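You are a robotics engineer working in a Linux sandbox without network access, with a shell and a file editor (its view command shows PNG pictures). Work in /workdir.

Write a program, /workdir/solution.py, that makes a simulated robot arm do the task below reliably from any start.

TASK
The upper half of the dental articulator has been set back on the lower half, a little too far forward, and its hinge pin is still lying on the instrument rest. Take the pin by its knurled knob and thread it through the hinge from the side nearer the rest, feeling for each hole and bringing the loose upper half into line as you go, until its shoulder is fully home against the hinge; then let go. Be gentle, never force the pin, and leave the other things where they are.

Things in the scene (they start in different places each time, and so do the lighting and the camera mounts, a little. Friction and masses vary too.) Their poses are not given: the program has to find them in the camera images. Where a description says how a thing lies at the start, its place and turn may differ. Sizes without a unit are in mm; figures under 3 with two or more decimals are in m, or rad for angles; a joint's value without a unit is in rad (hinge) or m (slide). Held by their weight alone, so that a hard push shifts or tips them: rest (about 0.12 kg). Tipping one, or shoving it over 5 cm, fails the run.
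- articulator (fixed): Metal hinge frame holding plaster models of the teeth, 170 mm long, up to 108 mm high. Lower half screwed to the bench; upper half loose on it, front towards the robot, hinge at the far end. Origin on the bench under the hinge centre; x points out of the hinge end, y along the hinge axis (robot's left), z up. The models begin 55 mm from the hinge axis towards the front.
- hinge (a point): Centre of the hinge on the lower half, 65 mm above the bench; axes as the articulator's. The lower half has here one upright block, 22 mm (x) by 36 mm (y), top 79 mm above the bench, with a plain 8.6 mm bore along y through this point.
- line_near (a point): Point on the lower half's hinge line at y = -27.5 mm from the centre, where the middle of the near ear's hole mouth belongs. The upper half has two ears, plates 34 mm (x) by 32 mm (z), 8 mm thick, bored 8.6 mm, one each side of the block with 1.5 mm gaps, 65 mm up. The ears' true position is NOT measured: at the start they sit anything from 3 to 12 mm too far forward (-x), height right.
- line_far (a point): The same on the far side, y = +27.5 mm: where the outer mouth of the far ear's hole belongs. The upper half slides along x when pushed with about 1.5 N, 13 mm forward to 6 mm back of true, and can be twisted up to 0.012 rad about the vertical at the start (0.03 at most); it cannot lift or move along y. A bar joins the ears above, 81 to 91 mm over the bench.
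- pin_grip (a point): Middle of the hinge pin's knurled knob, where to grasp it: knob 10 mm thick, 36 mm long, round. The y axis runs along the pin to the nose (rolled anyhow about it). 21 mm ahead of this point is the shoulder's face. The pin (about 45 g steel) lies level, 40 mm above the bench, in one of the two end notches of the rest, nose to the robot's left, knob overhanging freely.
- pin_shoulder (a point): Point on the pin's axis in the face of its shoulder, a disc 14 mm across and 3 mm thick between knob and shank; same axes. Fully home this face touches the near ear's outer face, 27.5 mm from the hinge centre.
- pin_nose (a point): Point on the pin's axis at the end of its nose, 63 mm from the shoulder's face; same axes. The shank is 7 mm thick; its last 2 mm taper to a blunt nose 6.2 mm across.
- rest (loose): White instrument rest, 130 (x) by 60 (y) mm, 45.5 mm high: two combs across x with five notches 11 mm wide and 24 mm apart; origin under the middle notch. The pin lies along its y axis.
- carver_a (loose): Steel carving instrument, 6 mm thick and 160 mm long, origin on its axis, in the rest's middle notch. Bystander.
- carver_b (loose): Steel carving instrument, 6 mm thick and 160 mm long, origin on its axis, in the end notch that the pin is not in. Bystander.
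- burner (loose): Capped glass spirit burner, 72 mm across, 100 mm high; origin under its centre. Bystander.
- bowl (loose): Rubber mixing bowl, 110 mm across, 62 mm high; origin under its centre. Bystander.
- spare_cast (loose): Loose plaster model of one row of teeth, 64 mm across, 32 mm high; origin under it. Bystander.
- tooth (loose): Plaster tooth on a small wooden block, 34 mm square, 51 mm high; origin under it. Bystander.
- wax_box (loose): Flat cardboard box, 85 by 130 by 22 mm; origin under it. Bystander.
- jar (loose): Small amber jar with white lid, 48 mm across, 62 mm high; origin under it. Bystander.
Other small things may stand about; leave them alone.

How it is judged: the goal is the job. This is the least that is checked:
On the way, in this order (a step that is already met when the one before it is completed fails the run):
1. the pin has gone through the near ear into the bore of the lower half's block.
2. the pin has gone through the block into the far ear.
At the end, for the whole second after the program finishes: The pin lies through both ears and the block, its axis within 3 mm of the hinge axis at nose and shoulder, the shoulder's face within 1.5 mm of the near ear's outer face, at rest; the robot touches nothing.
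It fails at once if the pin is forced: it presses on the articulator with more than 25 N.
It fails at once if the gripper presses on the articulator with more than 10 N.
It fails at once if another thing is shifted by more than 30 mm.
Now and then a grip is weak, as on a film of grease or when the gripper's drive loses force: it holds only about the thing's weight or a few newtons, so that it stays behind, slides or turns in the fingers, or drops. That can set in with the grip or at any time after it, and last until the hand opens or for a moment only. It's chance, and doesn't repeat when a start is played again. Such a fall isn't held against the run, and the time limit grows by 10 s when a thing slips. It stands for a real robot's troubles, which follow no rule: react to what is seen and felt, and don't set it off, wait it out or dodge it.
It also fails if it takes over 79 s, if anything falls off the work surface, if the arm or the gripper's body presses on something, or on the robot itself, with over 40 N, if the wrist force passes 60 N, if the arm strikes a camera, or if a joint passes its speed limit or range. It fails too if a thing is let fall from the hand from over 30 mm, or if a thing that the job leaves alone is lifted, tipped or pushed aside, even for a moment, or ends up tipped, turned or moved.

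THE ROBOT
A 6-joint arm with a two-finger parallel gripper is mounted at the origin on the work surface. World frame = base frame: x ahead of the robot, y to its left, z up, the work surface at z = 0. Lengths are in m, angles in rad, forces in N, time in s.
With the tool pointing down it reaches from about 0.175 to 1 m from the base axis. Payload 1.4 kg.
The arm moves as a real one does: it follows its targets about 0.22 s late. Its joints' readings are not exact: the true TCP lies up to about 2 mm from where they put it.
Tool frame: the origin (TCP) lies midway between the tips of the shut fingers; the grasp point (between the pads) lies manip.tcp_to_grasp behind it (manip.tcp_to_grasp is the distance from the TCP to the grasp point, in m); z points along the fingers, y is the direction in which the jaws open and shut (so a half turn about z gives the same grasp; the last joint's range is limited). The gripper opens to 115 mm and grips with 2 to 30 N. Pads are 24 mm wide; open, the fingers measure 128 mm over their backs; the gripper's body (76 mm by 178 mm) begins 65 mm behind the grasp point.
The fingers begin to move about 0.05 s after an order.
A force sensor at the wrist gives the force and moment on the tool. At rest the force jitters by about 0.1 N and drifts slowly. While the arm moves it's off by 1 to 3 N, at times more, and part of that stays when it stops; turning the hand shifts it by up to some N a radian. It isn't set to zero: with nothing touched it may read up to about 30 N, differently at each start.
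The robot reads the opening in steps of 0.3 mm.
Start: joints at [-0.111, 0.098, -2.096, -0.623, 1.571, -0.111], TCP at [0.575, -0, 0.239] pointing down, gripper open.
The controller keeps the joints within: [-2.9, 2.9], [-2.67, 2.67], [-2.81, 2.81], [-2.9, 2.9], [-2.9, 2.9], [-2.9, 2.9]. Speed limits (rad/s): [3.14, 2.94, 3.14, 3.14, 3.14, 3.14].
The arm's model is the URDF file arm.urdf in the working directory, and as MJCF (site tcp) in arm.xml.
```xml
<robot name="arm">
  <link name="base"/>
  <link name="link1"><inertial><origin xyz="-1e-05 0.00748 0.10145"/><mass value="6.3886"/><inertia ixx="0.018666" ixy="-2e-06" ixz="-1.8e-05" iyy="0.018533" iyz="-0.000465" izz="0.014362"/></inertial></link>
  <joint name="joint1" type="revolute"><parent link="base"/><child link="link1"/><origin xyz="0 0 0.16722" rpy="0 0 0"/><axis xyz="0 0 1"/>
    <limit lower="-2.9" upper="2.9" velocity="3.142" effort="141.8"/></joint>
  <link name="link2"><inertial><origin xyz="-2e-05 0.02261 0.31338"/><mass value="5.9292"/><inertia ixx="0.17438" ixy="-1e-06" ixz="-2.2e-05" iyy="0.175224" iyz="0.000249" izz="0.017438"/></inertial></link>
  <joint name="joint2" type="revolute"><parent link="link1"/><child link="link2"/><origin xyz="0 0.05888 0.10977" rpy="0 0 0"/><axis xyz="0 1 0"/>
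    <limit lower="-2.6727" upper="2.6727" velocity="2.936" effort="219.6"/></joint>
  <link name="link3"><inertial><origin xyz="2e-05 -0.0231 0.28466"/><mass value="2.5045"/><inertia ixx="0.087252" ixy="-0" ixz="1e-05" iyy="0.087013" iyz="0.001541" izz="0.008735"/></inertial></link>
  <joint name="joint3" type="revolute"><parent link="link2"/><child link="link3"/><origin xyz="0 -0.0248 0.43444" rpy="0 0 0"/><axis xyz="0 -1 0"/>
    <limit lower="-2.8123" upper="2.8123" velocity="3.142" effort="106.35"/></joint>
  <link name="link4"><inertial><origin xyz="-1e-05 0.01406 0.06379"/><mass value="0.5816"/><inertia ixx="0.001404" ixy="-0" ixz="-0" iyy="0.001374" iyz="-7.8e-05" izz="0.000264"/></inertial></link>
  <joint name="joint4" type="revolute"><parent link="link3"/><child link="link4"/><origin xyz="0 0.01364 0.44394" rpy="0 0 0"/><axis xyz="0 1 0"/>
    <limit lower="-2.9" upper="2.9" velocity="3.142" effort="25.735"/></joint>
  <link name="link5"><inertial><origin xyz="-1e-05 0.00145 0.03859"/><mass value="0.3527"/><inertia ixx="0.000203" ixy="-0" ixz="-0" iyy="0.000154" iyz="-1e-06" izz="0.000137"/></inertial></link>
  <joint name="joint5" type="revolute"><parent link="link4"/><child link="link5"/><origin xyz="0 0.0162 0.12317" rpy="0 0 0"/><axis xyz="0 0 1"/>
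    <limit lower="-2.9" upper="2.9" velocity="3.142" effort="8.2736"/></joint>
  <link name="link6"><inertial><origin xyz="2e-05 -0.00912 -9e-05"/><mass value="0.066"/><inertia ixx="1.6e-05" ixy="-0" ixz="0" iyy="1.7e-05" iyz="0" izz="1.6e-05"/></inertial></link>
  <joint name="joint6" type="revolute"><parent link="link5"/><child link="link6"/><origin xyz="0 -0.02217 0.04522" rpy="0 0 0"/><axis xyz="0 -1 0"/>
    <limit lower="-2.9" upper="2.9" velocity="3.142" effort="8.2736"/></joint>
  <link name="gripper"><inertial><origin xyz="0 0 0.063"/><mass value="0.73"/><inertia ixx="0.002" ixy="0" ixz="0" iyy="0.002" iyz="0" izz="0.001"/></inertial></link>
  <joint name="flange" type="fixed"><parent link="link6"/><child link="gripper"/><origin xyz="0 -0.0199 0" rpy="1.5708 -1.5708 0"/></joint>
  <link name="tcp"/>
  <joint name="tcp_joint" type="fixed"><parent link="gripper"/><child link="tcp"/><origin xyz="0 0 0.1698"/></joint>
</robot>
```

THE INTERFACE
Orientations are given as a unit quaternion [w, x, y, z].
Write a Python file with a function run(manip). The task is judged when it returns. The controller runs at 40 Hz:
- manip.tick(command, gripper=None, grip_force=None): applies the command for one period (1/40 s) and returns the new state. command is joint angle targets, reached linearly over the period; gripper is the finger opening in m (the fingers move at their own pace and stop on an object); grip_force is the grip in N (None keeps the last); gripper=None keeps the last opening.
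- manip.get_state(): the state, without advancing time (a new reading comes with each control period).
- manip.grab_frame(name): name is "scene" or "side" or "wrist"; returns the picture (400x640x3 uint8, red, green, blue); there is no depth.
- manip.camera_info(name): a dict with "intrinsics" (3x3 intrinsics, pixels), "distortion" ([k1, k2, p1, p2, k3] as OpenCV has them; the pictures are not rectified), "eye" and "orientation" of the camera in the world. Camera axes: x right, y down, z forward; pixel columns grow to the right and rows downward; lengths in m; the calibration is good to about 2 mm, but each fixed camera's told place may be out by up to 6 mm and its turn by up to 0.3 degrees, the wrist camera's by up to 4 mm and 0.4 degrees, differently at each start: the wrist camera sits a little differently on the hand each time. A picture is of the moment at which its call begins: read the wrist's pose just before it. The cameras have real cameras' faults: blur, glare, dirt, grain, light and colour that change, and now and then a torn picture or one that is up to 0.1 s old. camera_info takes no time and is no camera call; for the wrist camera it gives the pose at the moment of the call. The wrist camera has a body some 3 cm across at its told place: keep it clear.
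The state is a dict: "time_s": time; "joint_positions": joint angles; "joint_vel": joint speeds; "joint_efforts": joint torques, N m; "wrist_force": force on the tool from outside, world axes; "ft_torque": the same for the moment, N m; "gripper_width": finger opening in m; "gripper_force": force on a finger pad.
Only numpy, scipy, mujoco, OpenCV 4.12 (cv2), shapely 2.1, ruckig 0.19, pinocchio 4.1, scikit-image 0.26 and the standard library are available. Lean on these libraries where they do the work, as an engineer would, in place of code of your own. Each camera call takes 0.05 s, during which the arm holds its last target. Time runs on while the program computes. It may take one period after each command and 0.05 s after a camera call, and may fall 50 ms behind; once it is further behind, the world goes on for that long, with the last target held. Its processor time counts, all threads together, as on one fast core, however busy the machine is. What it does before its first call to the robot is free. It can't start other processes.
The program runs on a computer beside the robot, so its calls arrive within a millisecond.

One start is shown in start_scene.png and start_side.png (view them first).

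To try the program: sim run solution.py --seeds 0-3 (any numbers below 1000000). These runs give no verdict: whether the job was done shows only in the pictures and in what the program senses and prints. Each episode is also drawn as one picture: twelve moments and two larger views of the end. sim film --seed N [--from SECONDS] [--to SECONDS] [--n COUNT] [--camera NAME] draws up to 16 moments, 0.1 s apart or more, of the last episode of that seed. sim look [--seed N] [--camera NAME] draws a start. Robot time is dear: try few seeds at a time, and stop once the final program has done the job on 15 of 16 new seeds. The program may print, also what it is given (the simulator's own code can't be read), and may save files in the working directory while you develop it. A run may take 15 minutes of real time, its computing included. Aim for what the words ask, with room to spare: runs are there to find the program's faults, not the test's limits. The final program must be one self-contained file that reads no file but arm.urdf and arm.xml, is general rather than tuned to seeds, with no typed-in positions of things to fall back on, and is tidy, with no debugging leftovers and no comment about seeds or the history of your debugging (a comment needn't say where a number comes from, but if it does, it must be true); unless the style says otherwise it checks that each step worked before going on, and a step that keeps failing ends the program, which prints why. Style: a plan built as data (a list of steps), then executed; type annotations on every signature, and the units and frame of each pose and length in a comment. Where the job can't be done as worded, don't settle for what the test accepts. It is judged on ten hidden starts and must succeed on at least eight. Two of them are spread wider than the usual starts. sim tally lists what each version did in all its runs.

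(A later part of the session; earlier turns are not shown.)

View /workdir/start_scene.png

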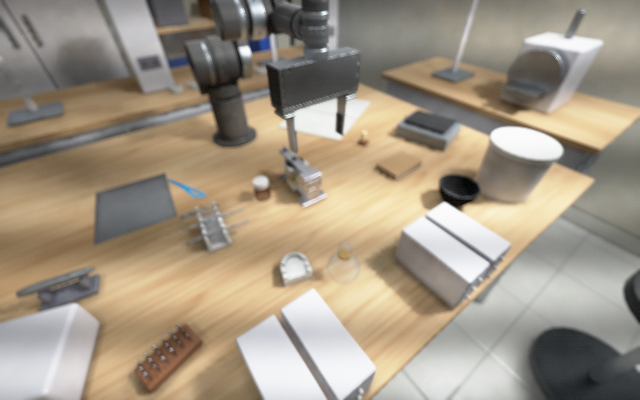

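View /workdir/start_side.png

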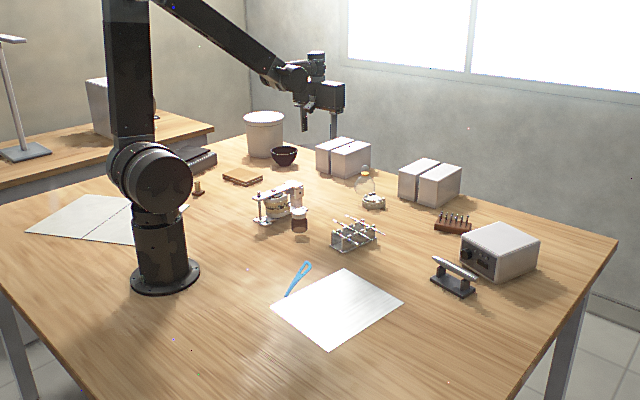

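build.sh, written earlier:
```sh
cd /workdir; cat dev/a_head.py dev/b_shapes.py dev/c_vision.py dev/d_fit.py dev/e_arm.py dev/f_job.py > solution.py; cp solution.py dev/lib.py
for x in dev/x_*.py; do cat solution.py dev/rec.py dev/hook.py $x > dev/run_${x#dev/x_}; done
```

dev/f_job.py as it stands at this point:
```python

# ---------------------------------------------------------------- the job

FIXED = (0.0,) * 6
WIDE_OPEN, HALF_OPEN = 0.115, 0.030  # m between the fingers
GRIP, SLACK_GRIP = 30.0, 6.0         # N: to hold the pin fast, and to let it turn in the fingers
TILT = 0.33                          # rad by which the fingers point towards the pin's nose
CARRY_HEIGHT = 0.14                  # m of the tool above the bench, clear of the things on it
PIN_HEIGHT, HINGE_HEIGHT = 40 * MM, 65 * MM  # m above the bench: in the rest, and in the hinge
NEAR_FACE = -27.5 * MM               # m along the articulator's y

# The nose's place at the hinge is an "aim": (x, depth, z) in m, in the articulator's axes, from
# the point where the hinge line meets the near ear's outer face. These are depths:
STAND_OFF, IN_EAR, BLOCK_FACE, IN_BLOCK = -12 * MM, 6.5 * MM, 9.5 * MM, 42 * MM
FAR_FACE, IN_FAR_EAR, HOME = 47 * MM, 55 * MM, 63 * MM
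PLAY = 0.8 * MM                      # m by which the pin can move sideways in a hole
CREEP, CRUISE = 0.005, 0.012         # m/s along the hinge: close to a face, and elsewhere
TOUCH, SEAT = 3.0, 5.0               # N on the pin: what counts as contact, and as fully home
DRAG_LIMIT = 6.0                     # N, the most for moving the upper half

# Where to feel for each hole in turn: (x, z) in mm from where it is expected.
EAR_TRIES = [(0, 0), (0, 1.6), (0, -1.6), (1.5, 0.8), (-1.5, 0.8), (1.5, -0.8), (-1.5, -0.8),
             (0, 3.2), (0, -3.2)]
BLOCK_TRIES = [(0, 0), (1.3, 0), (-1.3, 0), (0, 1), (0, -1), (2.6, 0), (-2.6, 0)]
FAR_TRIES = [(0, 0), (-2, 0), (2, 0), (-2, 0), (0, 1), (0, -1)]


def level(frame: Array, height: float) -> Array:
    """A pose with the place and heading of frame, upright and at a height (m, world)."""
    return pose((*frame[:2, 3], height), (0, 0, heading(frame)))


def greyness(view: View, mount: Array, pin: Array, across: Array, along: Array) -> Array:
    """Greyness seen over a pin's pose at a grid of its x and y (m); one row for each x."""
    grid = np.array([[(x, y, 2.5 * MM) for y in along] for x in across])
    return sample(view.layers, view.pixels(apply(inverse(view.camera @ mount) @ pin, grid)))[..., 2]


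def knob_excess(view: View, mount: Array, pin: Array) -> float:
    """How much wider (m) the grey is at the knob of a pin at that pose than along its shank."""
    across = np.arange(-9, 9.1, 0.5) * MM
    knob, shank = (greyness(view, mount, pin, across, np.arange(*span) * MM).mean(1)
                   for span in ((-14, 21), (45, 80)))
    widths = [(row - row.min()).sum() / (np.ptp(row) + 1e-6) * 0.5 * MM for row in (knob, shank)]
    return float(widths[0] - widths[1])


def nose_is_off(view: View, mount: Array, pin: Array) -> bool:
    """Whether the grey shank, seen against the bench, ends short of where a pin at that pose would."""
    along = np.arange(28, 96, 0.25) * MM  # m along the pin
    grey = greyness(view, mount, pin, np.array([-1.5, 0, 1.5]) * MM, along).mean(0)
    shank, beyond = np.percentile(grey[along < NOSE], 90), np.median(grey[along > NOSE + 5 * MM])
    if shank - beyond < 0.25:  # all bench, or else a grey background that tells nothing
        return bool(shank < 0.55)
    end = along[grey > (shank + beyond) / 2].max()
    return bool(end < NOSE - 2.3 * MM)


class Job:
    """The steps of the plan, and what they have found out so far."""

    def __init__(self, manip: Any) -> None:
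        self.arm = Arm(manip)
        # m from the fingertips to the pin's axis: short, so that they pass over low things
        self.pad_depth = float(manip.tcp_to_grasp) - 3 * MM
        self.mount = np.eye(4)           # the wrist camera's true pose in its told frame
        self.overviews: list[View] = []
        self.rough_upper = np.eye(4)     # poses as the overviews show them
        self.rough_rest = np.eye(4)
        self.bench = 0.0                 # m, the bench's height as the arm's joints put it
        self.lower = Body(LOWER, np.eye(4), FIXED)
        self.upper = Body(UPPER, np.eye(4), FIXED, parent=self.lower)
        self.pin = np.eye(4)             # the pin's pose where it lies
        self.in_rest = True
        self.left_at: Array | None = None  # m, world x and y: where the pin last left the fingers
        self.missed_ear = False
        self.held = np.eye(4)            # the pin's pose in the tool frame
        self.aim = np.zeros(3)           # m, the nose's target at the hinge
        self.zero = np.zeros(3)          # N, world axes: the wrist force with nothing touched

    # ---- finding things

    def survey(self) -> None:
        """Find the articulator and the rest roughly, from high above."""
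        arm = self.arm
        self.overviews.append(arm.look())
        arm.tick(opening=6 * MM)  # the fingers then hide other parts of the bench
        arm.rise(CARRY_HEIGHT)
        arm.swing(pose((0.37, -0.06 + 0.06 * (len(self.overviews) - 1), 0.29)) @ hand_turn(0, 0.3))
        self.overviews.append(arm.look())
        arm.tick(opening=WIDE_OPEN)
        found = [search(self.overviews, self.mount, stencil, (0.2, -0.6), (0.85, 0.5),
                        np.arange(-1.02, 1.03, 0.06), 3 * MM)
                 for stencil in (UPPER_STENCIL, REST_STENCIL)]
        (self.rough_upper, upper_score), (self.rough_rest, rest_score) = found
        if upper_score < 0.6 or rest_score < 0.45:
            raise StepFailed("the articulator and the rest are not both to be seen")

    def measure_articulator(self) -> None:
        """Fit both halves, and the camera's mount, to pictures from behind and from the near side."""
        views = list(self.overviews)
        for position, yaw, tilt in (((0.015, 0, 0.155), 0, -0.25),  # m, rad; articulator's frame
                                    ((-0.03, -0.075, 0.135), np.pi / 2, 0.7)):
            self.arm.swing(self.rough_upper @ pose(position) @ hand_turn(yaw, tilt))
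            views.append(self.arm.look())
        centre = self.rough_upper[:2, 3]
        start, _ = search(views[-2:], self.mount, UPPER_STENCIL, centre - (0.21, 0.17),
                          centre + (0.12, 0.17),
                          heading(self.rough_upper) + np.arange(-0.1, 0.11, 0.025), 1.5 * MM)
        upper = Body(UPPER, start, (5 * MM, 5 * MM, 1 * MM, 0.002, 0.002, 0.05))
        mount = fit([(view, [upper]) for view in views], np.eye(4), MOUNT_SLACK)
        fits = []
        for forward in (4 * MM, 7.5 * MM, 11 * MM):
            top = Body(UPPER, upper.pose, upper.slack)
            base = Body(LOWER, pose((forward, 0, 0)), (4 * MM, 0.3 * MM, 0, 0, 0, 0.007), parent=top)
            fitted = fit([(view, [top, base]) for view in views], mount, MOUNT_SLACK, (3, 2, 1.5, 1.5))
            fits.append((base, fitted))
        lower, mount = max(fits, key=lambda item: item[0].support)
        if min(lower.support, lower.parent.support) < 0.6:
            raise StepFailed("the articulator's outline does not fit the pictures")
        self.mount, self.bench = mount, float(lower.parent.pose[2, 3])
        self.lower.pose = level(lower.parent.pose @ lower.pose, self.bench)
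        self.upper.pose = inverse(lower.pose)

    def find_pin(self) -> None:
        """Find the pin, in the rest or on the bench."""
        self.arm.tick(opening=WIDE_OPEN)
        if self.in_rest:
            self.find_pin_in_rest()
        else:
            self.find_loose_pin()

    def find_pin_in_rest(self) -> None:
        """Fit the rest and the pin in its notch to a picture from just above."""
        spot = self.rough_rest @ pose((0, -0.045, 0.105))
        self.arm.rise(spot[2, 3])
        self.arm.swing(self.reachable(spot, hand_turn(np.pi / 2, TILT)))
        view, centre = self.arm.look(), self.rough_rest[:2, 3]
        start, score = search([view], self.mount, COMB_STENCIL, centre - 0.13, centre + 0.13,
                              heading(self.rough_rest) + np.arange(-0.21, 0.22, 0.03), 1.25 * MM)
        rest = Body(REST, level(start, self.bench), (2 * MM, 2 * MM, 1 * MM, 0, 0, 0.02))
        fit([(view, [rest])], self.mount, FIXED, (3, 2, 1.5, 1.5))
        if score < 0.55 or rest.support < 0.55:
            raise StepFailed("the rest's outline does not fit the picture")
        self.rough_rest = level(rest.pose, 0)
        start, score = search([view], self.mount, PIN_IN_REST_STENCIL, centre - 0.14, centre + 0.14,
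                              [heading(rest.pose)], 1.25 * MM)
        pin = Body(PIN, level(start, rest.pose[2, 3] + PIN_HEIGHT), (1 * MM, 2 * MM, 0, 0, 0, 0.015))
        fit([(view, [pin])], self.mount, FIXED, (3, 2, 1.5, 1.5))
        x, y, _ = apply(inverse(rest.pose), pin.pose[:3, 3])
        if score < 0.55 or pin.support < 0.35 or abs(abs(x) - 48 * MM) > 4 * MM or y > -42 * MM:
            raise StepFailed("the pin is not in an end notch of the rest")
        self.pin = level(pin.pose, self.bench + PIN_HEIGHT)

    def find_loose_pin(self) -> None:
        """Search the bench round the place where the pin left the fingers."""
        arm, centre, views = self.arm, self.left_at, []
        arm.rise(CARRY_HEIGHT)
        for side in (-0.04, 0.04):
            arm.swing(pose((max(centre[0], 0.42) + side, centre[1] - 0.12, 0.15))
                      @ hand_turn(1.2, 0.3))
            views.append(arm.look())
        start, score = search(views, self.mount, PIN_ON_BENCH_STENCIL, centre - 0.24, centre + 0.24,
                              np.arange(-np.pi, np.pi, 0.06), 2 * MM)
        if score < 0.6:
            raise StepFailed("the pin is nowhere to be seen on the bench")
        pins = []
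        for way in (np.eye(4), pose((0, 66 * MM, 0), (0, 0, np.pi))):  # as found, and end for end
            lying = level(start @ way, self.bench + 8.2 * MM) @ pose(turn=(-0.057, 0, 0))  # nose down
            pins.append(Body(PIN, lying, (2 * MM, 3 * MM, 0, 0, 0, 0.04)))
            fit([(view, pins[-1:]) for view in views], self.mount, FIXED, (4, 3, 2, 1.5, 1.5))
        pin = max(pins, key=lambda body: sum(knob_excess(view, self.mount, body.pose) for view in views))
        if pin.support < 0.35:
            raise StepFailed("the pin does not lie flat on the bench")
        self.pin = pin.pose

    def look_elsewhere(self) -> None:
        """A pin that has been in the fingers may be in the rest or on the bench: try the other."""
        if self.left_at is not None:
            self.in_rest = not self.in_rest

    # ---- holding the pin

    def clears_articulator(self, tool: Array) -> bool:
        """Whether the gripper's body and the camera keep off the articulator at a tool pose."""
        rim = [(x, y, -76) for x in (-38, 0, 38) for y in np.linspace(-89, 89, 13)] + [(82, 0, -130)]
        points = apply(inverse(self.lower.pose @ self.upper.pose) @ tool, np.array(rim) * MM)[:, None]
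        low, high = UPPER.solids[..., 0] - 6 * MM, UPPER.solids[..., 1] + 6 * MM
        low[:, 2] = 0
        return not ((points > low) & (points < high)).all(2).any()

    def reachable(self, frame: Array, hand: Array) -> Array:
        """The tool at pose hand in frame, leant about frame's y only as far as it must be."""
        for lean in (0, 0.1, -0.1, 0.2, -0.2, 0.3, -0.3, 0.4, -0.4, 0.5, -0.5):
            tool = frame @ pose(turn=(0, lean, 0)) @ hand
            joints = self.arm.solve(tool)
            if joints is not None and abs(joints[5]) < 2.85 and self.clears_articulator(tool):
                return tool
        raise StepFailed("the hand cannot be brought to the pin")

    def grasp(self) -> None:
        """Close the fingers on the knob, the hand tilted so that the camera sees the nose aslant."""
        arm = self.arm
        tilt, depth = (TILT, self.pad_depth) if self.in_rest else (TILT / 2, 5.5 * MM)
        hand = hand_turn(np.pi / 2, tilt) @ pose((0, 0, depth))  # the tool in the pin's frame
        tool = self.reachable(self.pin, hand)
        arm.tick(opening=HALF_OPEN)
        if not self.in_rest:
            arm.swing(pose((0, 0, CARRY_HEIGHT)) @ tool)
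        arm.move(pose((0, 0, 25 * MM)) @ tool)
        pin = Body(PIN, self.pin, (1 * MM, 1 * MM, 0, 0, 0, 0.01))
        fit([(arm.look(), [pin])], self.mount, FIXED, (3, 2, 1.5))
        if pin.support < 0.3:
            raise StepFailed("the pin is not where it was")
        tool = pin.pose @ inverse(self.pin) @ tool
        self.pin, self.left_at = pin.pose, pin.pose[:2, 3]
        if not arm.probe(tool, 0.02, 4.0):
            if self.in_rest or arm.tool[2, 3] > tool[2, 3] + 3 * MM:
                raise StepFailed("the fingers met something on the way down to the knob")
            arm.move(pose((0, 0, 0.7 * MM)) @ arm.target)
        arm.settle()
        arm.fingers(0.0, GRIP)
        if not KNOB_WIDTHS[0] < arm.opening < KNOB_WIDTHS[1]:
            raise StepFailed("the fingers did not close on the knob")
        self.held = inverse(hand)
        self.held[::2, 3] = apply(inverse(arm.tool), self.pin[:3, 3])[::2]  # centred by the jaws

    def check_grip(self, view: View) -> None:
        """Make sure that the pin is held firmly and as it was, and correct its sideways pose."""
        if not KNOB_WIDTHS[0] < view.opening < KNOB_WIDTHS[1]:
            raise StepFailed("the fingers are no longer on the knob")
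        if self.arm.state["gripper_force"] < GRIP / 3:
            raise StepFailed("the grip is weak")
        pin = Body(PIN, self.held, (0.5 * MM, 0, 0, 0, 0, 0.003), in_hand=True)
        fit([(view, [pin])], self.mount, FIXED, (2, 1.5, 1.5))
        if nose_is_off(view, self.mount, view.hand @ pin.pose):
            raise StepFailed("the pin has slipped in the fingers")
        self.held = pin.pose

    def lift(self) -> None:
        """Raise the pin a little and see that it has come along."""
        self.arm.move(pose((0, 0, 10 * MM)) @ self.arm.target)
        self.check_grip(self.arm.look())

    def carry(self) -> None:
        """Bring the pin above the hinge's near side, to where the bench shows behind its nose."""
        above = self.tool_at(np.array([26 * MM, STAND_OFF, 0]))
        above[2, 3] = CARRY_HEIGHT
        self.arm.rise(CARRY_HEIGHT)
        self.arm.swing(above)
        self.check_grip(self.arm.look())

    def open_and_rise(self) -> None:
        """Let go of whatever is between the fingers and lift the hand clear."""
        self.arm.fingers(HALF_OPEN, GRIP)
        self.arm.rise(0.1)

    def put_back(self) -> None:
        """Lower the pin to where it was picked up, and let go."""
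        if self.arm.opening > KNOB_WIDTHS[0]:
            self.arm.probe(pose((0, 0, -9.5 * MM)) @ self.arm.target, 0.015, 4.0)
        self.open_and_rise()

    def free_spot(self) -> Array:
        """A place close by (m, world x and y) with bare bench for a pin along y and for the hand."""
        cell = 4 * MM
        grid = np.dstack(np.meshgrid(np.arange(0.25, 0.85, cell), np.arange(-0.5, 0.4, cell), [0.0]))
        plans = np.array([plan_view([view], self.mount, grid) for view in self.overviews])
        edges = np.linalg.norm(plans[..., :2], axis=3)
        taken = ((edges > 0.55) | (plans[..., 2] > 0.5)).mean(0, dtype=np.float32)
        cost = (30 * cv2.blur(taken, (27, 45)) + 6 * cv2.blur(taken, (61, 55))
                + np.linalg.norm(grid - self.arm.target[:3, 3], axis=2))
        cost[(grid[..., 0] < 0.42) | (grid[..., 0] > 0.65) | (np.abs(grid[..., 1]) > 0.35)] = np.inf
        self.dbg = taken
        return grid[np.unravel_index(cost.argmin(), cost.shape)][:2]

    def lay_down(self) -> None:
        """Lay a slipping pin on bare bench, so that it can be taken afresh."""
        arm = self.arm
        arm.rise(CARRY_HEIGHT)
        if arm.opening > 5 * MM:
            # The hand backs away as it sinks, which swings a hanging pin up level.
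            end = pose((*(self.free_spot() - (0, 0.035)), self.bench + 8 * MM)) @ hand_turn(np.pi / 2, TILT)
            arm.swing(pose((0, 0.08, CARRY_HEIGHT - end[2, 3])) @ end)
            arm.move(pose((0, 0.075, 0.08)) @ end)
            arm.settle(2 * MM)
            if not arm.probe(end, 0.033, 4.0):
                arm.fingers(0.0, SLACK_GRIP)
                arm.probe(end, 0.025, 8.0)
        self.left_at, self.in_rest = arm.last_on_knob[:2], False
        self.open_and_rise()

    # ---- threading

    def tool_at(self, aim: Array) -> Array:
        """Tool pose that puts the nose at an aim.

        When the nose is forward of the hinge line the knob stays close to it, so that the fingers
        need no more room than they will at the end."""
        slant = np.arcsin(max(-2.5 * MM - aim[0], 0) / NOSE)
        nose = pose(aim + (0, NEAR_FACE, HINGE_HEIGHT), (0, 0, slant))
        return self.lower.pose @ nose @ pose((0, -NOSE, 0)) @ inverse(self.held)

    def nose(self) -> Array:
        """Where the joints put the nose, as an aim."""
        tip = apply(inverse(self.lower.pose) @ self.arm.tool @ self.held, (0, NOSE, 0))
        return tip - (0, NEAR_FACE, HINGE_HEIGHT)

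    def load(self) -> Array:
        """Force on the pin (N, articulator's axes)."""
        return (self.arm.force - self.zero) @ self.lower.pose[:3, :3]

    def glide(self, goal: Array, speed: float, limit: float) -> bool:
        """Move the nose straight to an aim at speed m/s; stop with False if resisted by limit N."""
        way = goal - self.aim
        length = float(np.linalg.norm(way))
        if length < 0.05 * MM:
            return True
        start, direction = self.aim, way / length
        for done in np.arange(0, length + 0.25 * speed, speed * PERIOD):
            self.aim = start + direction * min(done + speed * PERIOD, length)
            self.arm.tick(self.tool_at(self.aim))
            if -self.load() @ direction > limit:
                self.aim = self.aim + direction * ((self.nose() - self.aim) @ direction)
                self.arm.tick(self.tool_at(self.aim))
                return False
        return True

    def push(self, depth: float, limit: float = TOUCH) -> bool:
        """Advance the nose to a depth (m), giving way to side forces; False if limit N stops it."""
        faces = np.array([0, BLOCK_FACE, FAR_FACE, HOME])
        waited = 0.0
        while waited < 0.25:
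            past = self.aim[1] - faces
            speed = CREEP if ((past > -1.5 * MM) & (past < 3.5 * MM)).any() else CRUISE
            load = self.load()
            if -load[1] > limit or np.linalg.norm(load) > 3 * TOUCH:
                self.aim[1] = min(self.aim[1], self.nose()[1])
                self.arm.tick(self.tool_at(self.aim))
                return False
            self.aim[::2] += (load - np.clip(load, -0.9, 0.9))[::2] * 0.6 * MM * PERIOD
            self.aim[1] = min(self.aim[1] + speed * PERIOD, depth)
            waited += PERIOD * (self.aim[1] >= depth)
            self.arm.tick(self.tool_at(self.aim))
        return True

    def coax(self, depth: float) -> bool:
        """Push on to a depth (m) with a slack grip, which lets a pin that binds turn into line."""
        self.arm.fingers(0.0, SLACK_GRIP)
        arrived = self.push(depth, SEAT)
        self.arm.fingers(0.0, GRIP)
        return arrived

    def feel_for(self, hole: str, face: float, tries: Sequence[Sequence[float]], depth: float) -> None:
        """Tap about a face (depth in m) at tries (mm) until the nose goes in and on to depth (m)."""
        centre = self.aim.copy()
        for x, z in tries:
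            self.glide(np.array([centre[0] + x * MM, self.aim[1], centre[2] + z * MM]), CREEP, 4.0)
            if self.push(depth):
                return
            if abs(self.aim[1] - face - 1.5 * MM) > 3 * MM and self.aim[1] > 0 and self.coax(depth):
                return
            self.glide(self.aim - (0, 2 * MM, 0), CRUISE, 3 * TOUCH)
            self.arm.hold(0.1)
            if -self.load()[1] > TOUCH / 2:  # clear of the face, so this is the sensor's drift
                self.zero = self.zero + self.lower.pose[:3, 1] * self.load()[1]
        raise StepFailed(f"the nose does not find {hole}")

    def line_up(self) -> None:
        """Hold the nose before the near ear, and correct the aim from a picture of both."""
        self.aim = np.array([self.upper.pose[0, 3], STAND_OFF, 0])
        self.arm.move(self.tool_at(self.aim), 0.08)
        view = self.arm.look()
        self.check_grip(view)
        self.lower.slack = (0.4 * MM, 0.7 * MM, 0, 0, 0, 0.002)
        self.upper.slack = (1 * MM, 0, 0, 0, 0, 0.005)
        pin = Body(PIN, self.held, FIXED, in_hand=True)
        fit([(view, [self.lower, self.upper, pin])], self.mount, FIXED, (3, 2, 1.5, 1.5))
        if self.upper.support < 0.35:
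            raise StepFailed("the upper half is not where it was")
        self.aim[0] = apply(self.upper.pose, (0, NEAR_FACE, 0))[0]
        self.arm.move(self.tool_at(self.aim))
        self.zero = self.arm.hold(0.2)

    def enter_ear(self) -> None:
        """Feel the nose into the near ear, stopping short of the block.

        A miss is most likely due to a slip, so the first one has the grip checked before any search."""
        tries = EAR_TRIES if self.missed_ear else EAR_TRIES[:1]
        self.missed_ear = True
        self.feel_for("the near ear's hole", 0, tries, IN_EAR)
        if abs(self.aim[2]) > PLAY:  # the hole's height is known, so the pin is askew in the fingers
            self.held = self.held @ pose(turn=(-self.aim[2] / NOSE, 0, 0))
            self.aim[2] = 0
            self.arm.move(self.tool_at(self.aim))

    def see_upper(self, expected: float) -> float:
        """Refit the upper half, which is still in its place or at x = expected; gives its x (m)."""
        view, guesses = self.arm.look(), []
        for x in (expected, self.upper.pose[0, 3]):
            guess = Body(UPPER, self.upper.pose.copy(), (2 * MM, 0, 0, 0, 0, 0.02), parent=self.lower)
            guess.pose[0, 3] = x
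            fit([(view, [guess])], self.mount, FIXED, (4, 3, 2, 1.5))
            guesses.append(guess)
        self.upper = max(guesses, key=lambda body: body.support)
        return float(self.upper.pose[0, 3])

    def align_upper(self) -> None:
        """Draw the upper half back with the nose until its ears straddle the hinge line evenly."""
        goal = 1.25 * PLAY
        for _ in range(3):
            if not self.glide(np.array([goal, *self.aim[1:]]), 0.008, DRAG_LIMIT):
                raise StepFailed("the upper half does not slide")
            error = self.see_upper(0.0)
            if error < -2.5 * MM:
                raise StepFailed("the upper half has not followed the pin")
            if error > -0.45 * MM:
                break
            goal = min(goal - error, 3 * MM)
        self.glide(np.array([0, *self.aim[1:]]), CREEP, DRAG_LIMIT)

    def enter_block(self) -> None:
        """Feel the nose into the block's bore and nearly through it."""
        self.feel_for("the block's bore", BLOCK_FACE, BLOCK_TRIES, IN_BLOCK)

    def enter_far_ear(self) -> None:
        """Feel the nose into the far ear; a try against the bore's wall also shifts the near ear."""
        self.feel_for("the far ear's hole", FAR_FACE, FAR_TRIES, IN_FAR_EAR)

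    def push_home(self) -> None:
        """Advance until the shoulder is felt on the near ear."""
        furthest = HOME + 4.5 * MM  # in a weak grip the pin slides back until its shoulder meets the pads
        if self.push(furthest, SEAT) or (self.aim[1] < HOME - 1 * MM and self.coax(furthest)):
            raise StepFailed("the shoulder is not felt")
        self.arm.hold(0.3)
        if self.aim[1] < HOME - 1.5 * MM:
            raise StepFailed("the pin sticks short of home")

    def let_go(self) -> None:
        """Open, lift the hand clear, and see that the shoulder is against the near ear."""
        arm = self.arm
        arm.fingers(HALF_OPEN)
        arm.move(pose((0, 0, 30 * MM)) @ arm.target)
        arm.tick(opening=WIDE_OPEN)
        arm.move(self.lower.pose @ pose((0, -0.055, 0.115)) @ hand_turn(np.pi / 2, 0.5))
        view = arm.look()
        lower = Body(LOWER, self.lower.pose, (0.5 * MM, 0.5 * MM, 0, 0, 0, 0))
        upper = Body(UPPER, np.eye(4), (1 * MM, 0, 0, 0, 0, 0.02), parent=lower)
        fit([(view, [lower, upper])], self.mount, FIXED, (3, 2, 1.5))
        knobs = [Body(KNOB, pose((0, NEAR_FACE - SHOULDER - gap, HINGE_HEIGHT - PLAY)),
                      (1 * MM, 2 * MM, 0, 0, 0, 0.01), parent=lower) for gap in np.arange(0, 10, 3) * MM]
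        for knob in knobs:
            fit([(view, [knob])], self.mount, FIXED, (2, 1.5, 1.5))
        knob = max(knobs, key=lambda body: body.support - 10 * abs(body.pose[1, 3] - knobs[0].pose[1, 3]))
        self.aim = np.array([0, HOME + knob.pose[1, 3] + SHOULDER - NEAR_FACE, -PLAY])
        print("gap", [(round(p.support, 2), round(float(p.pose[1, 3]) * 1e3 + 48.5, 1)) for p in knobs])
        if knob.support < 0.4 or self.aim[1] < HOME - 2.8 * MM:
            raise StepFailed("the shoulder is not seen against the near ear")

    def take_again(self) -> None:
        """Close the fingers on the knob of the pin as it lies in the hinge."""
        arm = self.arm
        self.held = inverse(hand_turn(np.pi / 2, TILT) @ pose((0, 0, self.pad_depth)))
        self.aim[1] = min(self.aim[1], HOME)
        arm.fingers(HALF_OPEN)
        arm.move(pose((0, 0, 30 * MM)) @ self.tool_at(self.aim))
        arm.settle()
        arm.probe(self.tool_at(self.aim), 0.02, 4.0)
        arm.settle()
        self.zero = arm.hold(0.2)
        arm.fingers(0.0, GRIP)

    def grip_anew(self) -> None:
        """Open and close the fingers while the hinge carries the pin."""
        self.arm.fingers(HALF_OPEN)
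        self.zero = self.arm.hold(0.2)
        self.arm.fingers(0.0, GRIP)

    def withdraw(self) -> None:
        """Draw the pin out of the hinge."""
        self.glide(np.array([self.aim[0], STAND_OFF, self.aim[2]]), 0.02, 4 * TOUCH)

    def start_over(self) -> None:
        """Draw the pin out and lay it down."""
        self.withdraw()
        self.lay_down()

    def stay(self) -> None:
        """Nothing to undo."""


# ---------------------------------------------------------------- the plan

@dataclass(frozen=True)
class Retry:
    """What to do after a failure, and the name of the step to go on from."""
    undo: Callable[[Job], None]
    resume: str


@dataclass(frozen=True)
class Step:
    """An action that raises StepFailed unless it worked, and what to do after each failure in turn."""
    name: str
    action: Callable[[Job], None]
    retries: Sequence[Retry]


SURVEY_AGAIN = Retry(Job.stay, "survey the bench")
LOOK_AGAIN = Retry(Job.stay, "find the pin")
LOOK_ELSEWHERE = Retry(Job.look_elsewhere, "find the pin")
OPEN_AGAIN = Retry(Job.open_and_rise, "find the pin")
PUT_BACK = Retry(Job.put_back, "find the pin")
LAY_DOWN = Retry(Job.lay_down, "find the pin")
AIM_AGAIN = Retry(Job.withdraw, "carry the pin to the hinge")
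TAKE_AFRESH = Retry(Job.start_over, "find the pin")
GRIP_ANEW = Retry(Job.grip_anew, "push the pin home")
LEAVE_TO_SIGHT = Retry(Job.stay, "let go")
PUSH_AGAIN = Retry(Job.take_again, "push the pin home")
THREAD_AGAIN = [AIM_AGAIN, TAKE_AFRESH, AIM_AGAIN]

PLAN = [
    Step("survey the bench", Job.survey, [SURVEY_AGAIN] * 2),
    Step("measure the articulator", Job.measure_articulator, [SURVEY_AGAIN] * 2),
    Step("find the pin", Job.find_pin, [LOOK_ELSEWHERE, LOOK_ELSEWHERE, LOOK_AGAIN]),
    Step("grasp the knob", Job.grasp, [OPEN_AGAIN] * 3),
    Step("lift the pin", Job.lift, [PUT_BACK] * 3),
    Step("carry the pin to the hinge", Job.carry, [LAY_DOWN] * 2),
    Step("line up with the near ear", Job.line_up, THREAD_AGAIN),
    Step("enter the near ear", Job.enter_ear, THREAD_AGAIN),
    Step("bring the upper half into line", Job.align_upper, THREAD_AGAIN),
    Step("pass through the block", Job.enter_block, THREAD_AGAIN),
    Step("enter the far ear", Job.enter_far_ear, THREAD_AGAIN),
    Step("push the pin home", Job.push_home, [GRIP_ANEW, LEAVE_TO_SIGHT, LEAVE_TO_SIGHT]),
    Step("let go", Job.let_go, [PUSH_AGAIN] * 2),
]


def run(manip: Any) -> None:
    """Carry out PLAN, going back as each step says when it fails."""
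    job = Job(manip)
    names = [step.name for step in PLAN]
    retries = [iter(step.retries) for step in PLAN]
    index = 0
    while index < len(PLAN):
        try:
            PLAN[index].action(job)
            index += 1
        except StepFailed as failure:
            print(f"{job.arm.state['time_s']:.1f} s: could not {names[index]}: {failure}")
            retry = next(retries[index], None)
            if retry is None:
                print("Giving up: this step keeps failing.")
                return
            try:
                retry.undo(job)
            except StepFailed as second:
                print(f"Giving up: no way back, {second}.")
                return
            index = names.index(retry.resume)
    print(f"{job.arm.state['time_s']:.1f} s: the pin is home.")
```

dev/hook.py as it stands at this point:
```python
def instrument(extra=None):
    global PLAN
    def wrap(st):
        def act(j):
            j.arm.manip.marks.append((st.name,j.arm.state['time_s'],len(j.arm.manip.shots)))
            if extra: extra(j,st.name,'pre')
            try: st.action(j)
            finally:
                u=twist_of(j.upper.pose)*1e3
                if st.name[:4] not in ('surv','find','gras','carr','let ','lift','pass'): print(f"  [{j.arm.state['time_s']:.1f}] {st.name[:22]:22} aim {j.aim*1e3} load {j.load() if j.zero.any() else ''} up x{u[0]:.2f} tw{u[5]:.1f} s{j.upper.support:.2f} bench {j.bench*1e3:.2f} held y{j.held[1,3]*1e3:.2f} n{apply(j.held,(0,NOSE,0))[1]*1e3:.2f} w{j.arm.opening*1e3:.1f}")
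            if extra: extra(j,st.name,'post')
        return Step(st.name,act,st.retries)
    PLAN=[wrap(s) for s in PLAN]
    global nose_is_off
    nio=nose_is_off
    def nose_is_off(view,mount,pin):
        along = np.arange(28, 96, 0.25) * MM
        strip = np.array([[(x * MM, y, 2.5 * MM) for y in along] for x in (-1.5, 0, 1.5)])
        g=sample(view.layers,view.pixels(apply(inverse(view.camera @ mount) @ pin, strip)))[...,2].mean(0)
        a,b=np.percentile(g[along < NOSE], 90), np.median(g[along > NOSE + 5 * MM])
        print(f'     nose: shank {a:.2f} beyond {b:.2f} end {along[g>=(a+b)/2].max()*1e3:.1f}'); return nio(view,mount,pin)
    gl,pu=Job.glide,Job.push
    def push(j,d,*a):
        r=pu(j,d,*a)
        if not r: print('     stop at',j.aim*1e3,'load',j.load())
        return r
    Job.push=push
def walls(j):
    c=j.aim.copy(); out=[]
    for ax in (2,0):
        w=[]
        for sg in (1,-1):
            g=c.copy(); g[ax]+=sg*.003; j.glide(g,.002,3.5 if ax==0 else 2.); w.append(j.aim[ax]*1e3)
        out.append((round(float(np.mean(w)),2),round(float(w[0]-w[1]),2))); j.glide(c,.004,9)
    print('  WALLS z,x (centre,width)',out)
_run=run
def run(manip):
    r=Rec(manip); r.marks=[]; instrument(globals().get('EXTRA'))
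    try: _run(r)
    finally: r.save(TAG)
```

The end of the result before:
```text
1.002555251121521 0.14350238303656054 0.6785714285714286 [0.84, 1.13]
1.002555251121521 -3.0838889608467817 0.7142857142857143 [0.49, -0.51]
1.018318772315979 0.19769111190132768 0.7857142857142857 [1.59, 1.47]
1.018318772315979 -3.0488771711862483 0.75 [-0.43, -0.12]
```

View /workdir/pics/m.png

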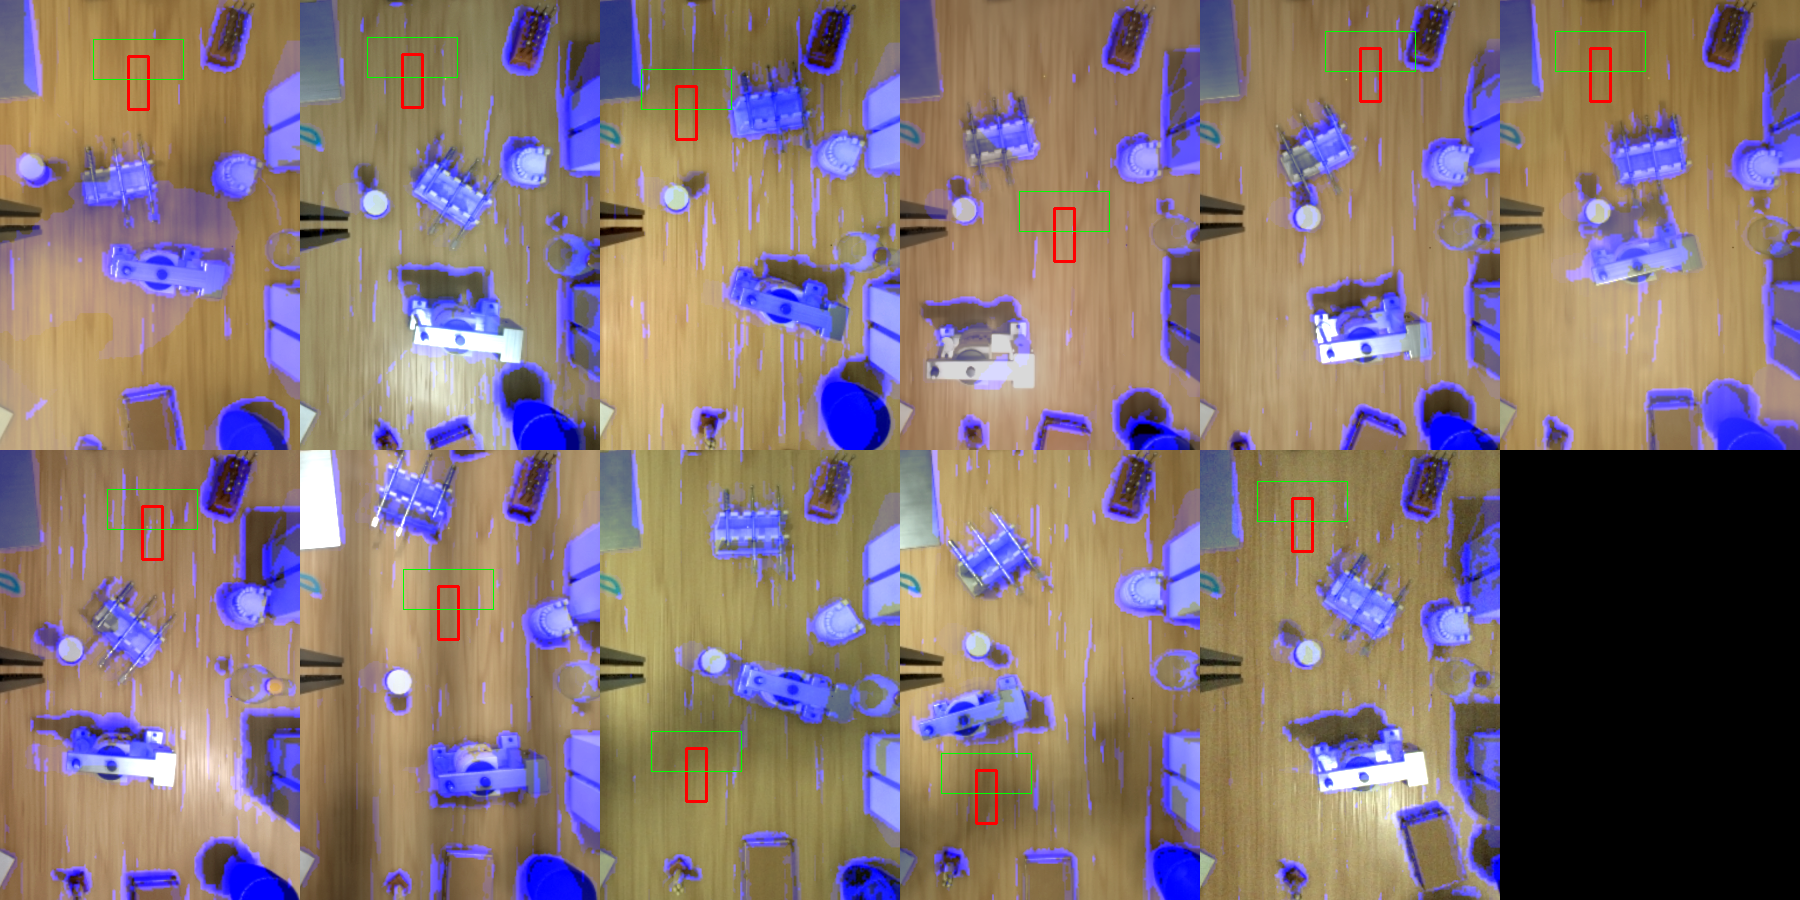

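```bash
cd /workdir; python - <<'E'
s=open('dev/f_job.py').read()
s=s.replace('''        cost[(grid[..., 0] < 0.42) | (grid[..., 0] > 0.65) | (np.abs(grid[..., 1]) > 0.35)] = np.inf
        self.dbg = taken
''','''        x, y = grid[..., 0], grid[..., 1]
        in_reach, near_side = (x > 0.42) & (x < 0.65) & (y > -0.35), y < self.lower.pose[1, 3] - 0.13
        cost[~(in_reach & near_side)] = np.inf
''')
s=s.replace("arm.swing(pose((0, 0.08, CARRY_HEIGHT - end[2, 3])) @ end)","arm.swing(pose((0, 0.075, CARRY_HEIGHT)) @ end)")
s=s.replace('''    widths = [(row - row.min()).sum() / (np.ptp(row) + 1e-6) * 0.5 * MM for row in (knob, shank)]
''','''    rises = [row - (row[:4].mean() + row[-4:].mean()) / 2 for row in (knob, shank)]
    widths = [rise.sum() / max(rise.max(), 0.1) * 0.5 * MM for rise in rises]
''').replace("np.arange(-9, 9.1, 0.5)","np.arange(-10, 10.1, 0.5)")
open('dev/f_job.py','w').write(s)
s=open('dev/hook.py').read()
s=s.replace("    global nose_is_off\n","""    global nose_is_off,knob_excess
    ke=knob_excess
    def knob_excess(*a):
        r=ke(*a); print('     excess %.2f'%(r*1e3)); return r
""")
open('dev/hook.py','w').write(s)
E
(echo "TAG='drop';MODE='drop';AT='carry';DELAY=1.45;DUR=.5"; cat dev/inj.txt) > dev/x_drop.py
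cat > dev/x_pitch.py <<'E'
TAG='pitch'
D=set()
def EXTRA(j,name,when):
    if name.startswith('bring') and when=='pre' and not D:
        D.add(1); j.held=j.held@pose((0,NOSE,0),(.055,0,0))@pose((0,-NOSE,0)); j.arm.move(j.tool_at(j.aim))
E
bash dev/build.sh; sim run dev/run_drop.py --seeds 43; sim run dev/run_weak.py --seeds 29;  sim run dev/run_pitch.py --seeds 27
```

```text
seed 43: ran (47.79 s, 2.07 s of it while the program computed)
  peaks (forces smoothed over 0.04 s; joint_speed as a share of its limit): {'wrist_N': 6.58, 'joint_speed': 0.63}
  printed:
      [7.0] measure the articulato aim [0. 0. 0.] load  up x-4.03 tw-2.8 s0.00 bench 0.49 held y0.00 n84.00 w115.0
         nose: shank 1.00 beyond 0.16 end 82.8
    17.1 s: could not carry the pin to the hinge: the fingers are no longer on the knob
         excess 1.20
         excess 4.46
         excess -1.42
         excess 2.43
         nose: shank 1.00 beyond 0.01 end 84.2
         nose: shank 1.00 beyond 0.09 end 84.5
         nose: shank 1.00 beyond 0.70 end 91.5
      [32.5] line up with the near  aim [ -4.88 -12.     0.  ] load [0.24 0.   0.02] up x-4.92 tw1.3 s0.67 bench 0.49 held y-0.10 n-0.06 w9.1
      [34.8] enter the near ear     aim [-4.88  6.5   0.  ] load [-0.01 -0.09  0.19] up x-4.92 tw1.3 s0.67 bench 0.49 held y-0.10 n-0.06 w9.1
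      [37.2] bring the upper half i aim [0.  6.5 0. ] load [0.15 0.35 0.17] up x-0.04 tw0.4 s0.71 bench 0.49 held y-0.10 n-0.06 w9.1
      [42.9] enter the far ear      aim [ 0. 55.  0.] load [ 0.29  0.36 -0.12] up x-0.04 tw0.4 s0.71 bench 0.49 held y-0.10 n-0.06 w9.1
         stop at [ 0.   62.48  0.  ] load [-0.22 -5.85 -0.71]
      [44.4] push the pin home      aim [ 0.   62.48  0.  ] load [ 0.34 -5.1  -1.08] up x-0.04 tw0.4 s0.71 bench 0.49 held y-0.10 n-0.06 w9.1
    gap [(1.0, -0.5), (0.71, -3.0), (0.71, -6.0), (0.59, -9.0)]
    46.4 s: the pin is home.
    saved data/drop_48918.pkl
seed 43 drawn, picture: /workdir/pics/film_22_43.png
1 run
seed 29: ran (79.88 s, 3.0 s of it while the program computed)
  peaks (forces smoothed over 0.04 s; joint_speed as a share of its limit): {'wrist_N': 6.55, 'joint_speed': 0.63}
  printed:
      [7.1] measure the articulato aim [0. 0. 0.] load  up x-8.43 tw-5.7 s0.00 bench 0.91 held y0.00 n84.00 w115.0
         nose: shank 1.00 beyond 0.09 end 83.8
         nose: shank 1.00 beyond 0.21 end 79.0
    16.1 s: could not carry the pin to the hinge: the pin has slipped in the fingers
         excess -2.41
         excess -1.34
         excess 2.85
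         excess 1.77
         nose: shank 1.00 beyond 0.12 end 84.5
         nose: shank 1.00 beyond 0.18 end 84.5
         nose: shank 1.00 beyond 0.84 end 91.8
      [37.7] line up with the near  aim [ -8.81 -12.     0.  ] load [ 0.14 -0.    0.04] up x-8.58 tw-8.3 s0.92 bench 0.91 held y0.25 n0.10 w9.1
         stop at [-8.81  0.15  0.  ] load [-0.15 -3.53 -0.12]
      [39.8] enter the near ear     aim [-8.81 -1.85  0.  ] load [ 0.02  0.09 -0.51] up x-8.58 tw-8.3 s0.92 bench 0.91 held y0.25 n0.10 w10.0
    39.8 s: could not enter the near ear: the nose does not find the near ear's hole
    42.3 s: could not carry the pin to the hinge: the grip is weak
         excess 0.51
         excess 0.18
         excess 2.64
         excess 1.94
         nose: shank 0.99 beyond 0.15 end 84.2
         nose: shank 0.98 beyond 0.18 end 84.0
         nose: shank 1.00 beyond 0.77 end 91.8
      [63.9] line up with the near  aim [ -8.82 -12.     0.  ] load [0.01 0.02 0.08] up x-8.59 tw-8.1 s0.95 bench 0.91 held y0.19 n0.09 w9.1
      [66.2] enter the near ear     aim [-8.82  6.5   0.  ] load [ 0.2  -0.02 -0.35] up x-8.59 tw-8.1 s0.95 bench 0.91 held y0.19 n0.09 w9.1
      [69.1] bring the upper half i aim [0.  6.5 0. ] load [ 0.26  0.01 -0.24] up x0.02 tw-7.1 s0.87 bench 0.91 held y0.19 n0.09 w9.1
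      [74.8] enter the far ear      aim [ 0.01 55.    0.  ] load [ 0.26  0.04 -0.16] up x0.02 tw-7.1 s0.87 bench 0.91 held y0.19 n0.09 w9.1
         stop at [ 0.01 63.16  0.  ] load [-0.22 -5.98  0.54]
      [76.4] push the pin home      aim [ 0.01 63.16  0.  ] load [-0.19 -5.2   0.38] up x0.02 tw-7.1 s0.87 bench 0.91 held y0.19 n0.09 w9.1
    gap [(1.0, -0.2), (0.76, -2.7), (0.65, -5.8), (0.59, -9.0)]
    78.5 s: the pin is home.
    saved data/weak_69193.pkl
seed 29 drawn, picture: /workdir/pics/film_23_29.png
1 run
seed 27: ran (33.1 s, 1.02 s of it while the program computed)
  peaks (forces smoothed over 0.04 s; joint_speed as a share of its limit): {'wrist_N': 6.29, 'joint_speed': 0.63}
  printed:
      [7.1] measure the articulato aim [0. 0. 0.] load  up x-3.81 tw-11.4 s0.00 bench 0.05 held y0.00 n84.00 w115.0
         nose: shank 1.00 beyond 0.17 end 84.0
         nose: shank 0.99 beyond 0.04 end 84.0
         nose: shank 1.00 beyond 0.65 end 88.0
      [17.7] line up with the near  aim [ -4.6 -12.    0. ] load [-0.22 -0.21 -0.  ] up x-4.21 tw-14.5 s0.87 bench 0.05 held y-0.39 n-0.42 w9.1
      [20.0] enter the near ear     aim [-4.6  6.5  0. ] load [-0.19 -0.12 -0.16] up x-4.21 tw-14.5 s0.87 bench 0.05 held y-0.39 n-0.42 w9.1
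      [21.9] bring the upper half i aim [0.  6.5 0. ] load [-0.47 -0.22 -0.34] up x0.07 tw-14.1 s0.82 bench 0.05 held y-0.39 n-0.42 w9.1
         stop at [-0.22 42.71 -1.55] load [-1.36 -3.07 -3.02]
      [28.4] enter the far ear      aim [-0.23 55.   -2.34] load [-0.32 -2.11 -1.54] up x0.07 tw-14.1 s0.82 bench 0.05 held y-0.39 n-0.42 w9.1
         stop at [-0.23 62.39 -2.76] load [-0.85 -5.94 -0.24]
      [29.7] push the pin home      aim [-0.23 62.39 -2.76] load [-0.92 -6.45 -0.22] up x0.07 tw-14.1 s0.82 bench 0.05 held y-0.39 n-0.42 w9.1
    gap [(0.94, -0.7), (0.94, -0.9), (0.71, -6.0), (0.59, -9.0)]
    31.8 s: the pin is home.
    saved data/pitch_28037.pkl
seed 27 drawn, picture: /workdir/pics/film_24_27.png
1 run
```

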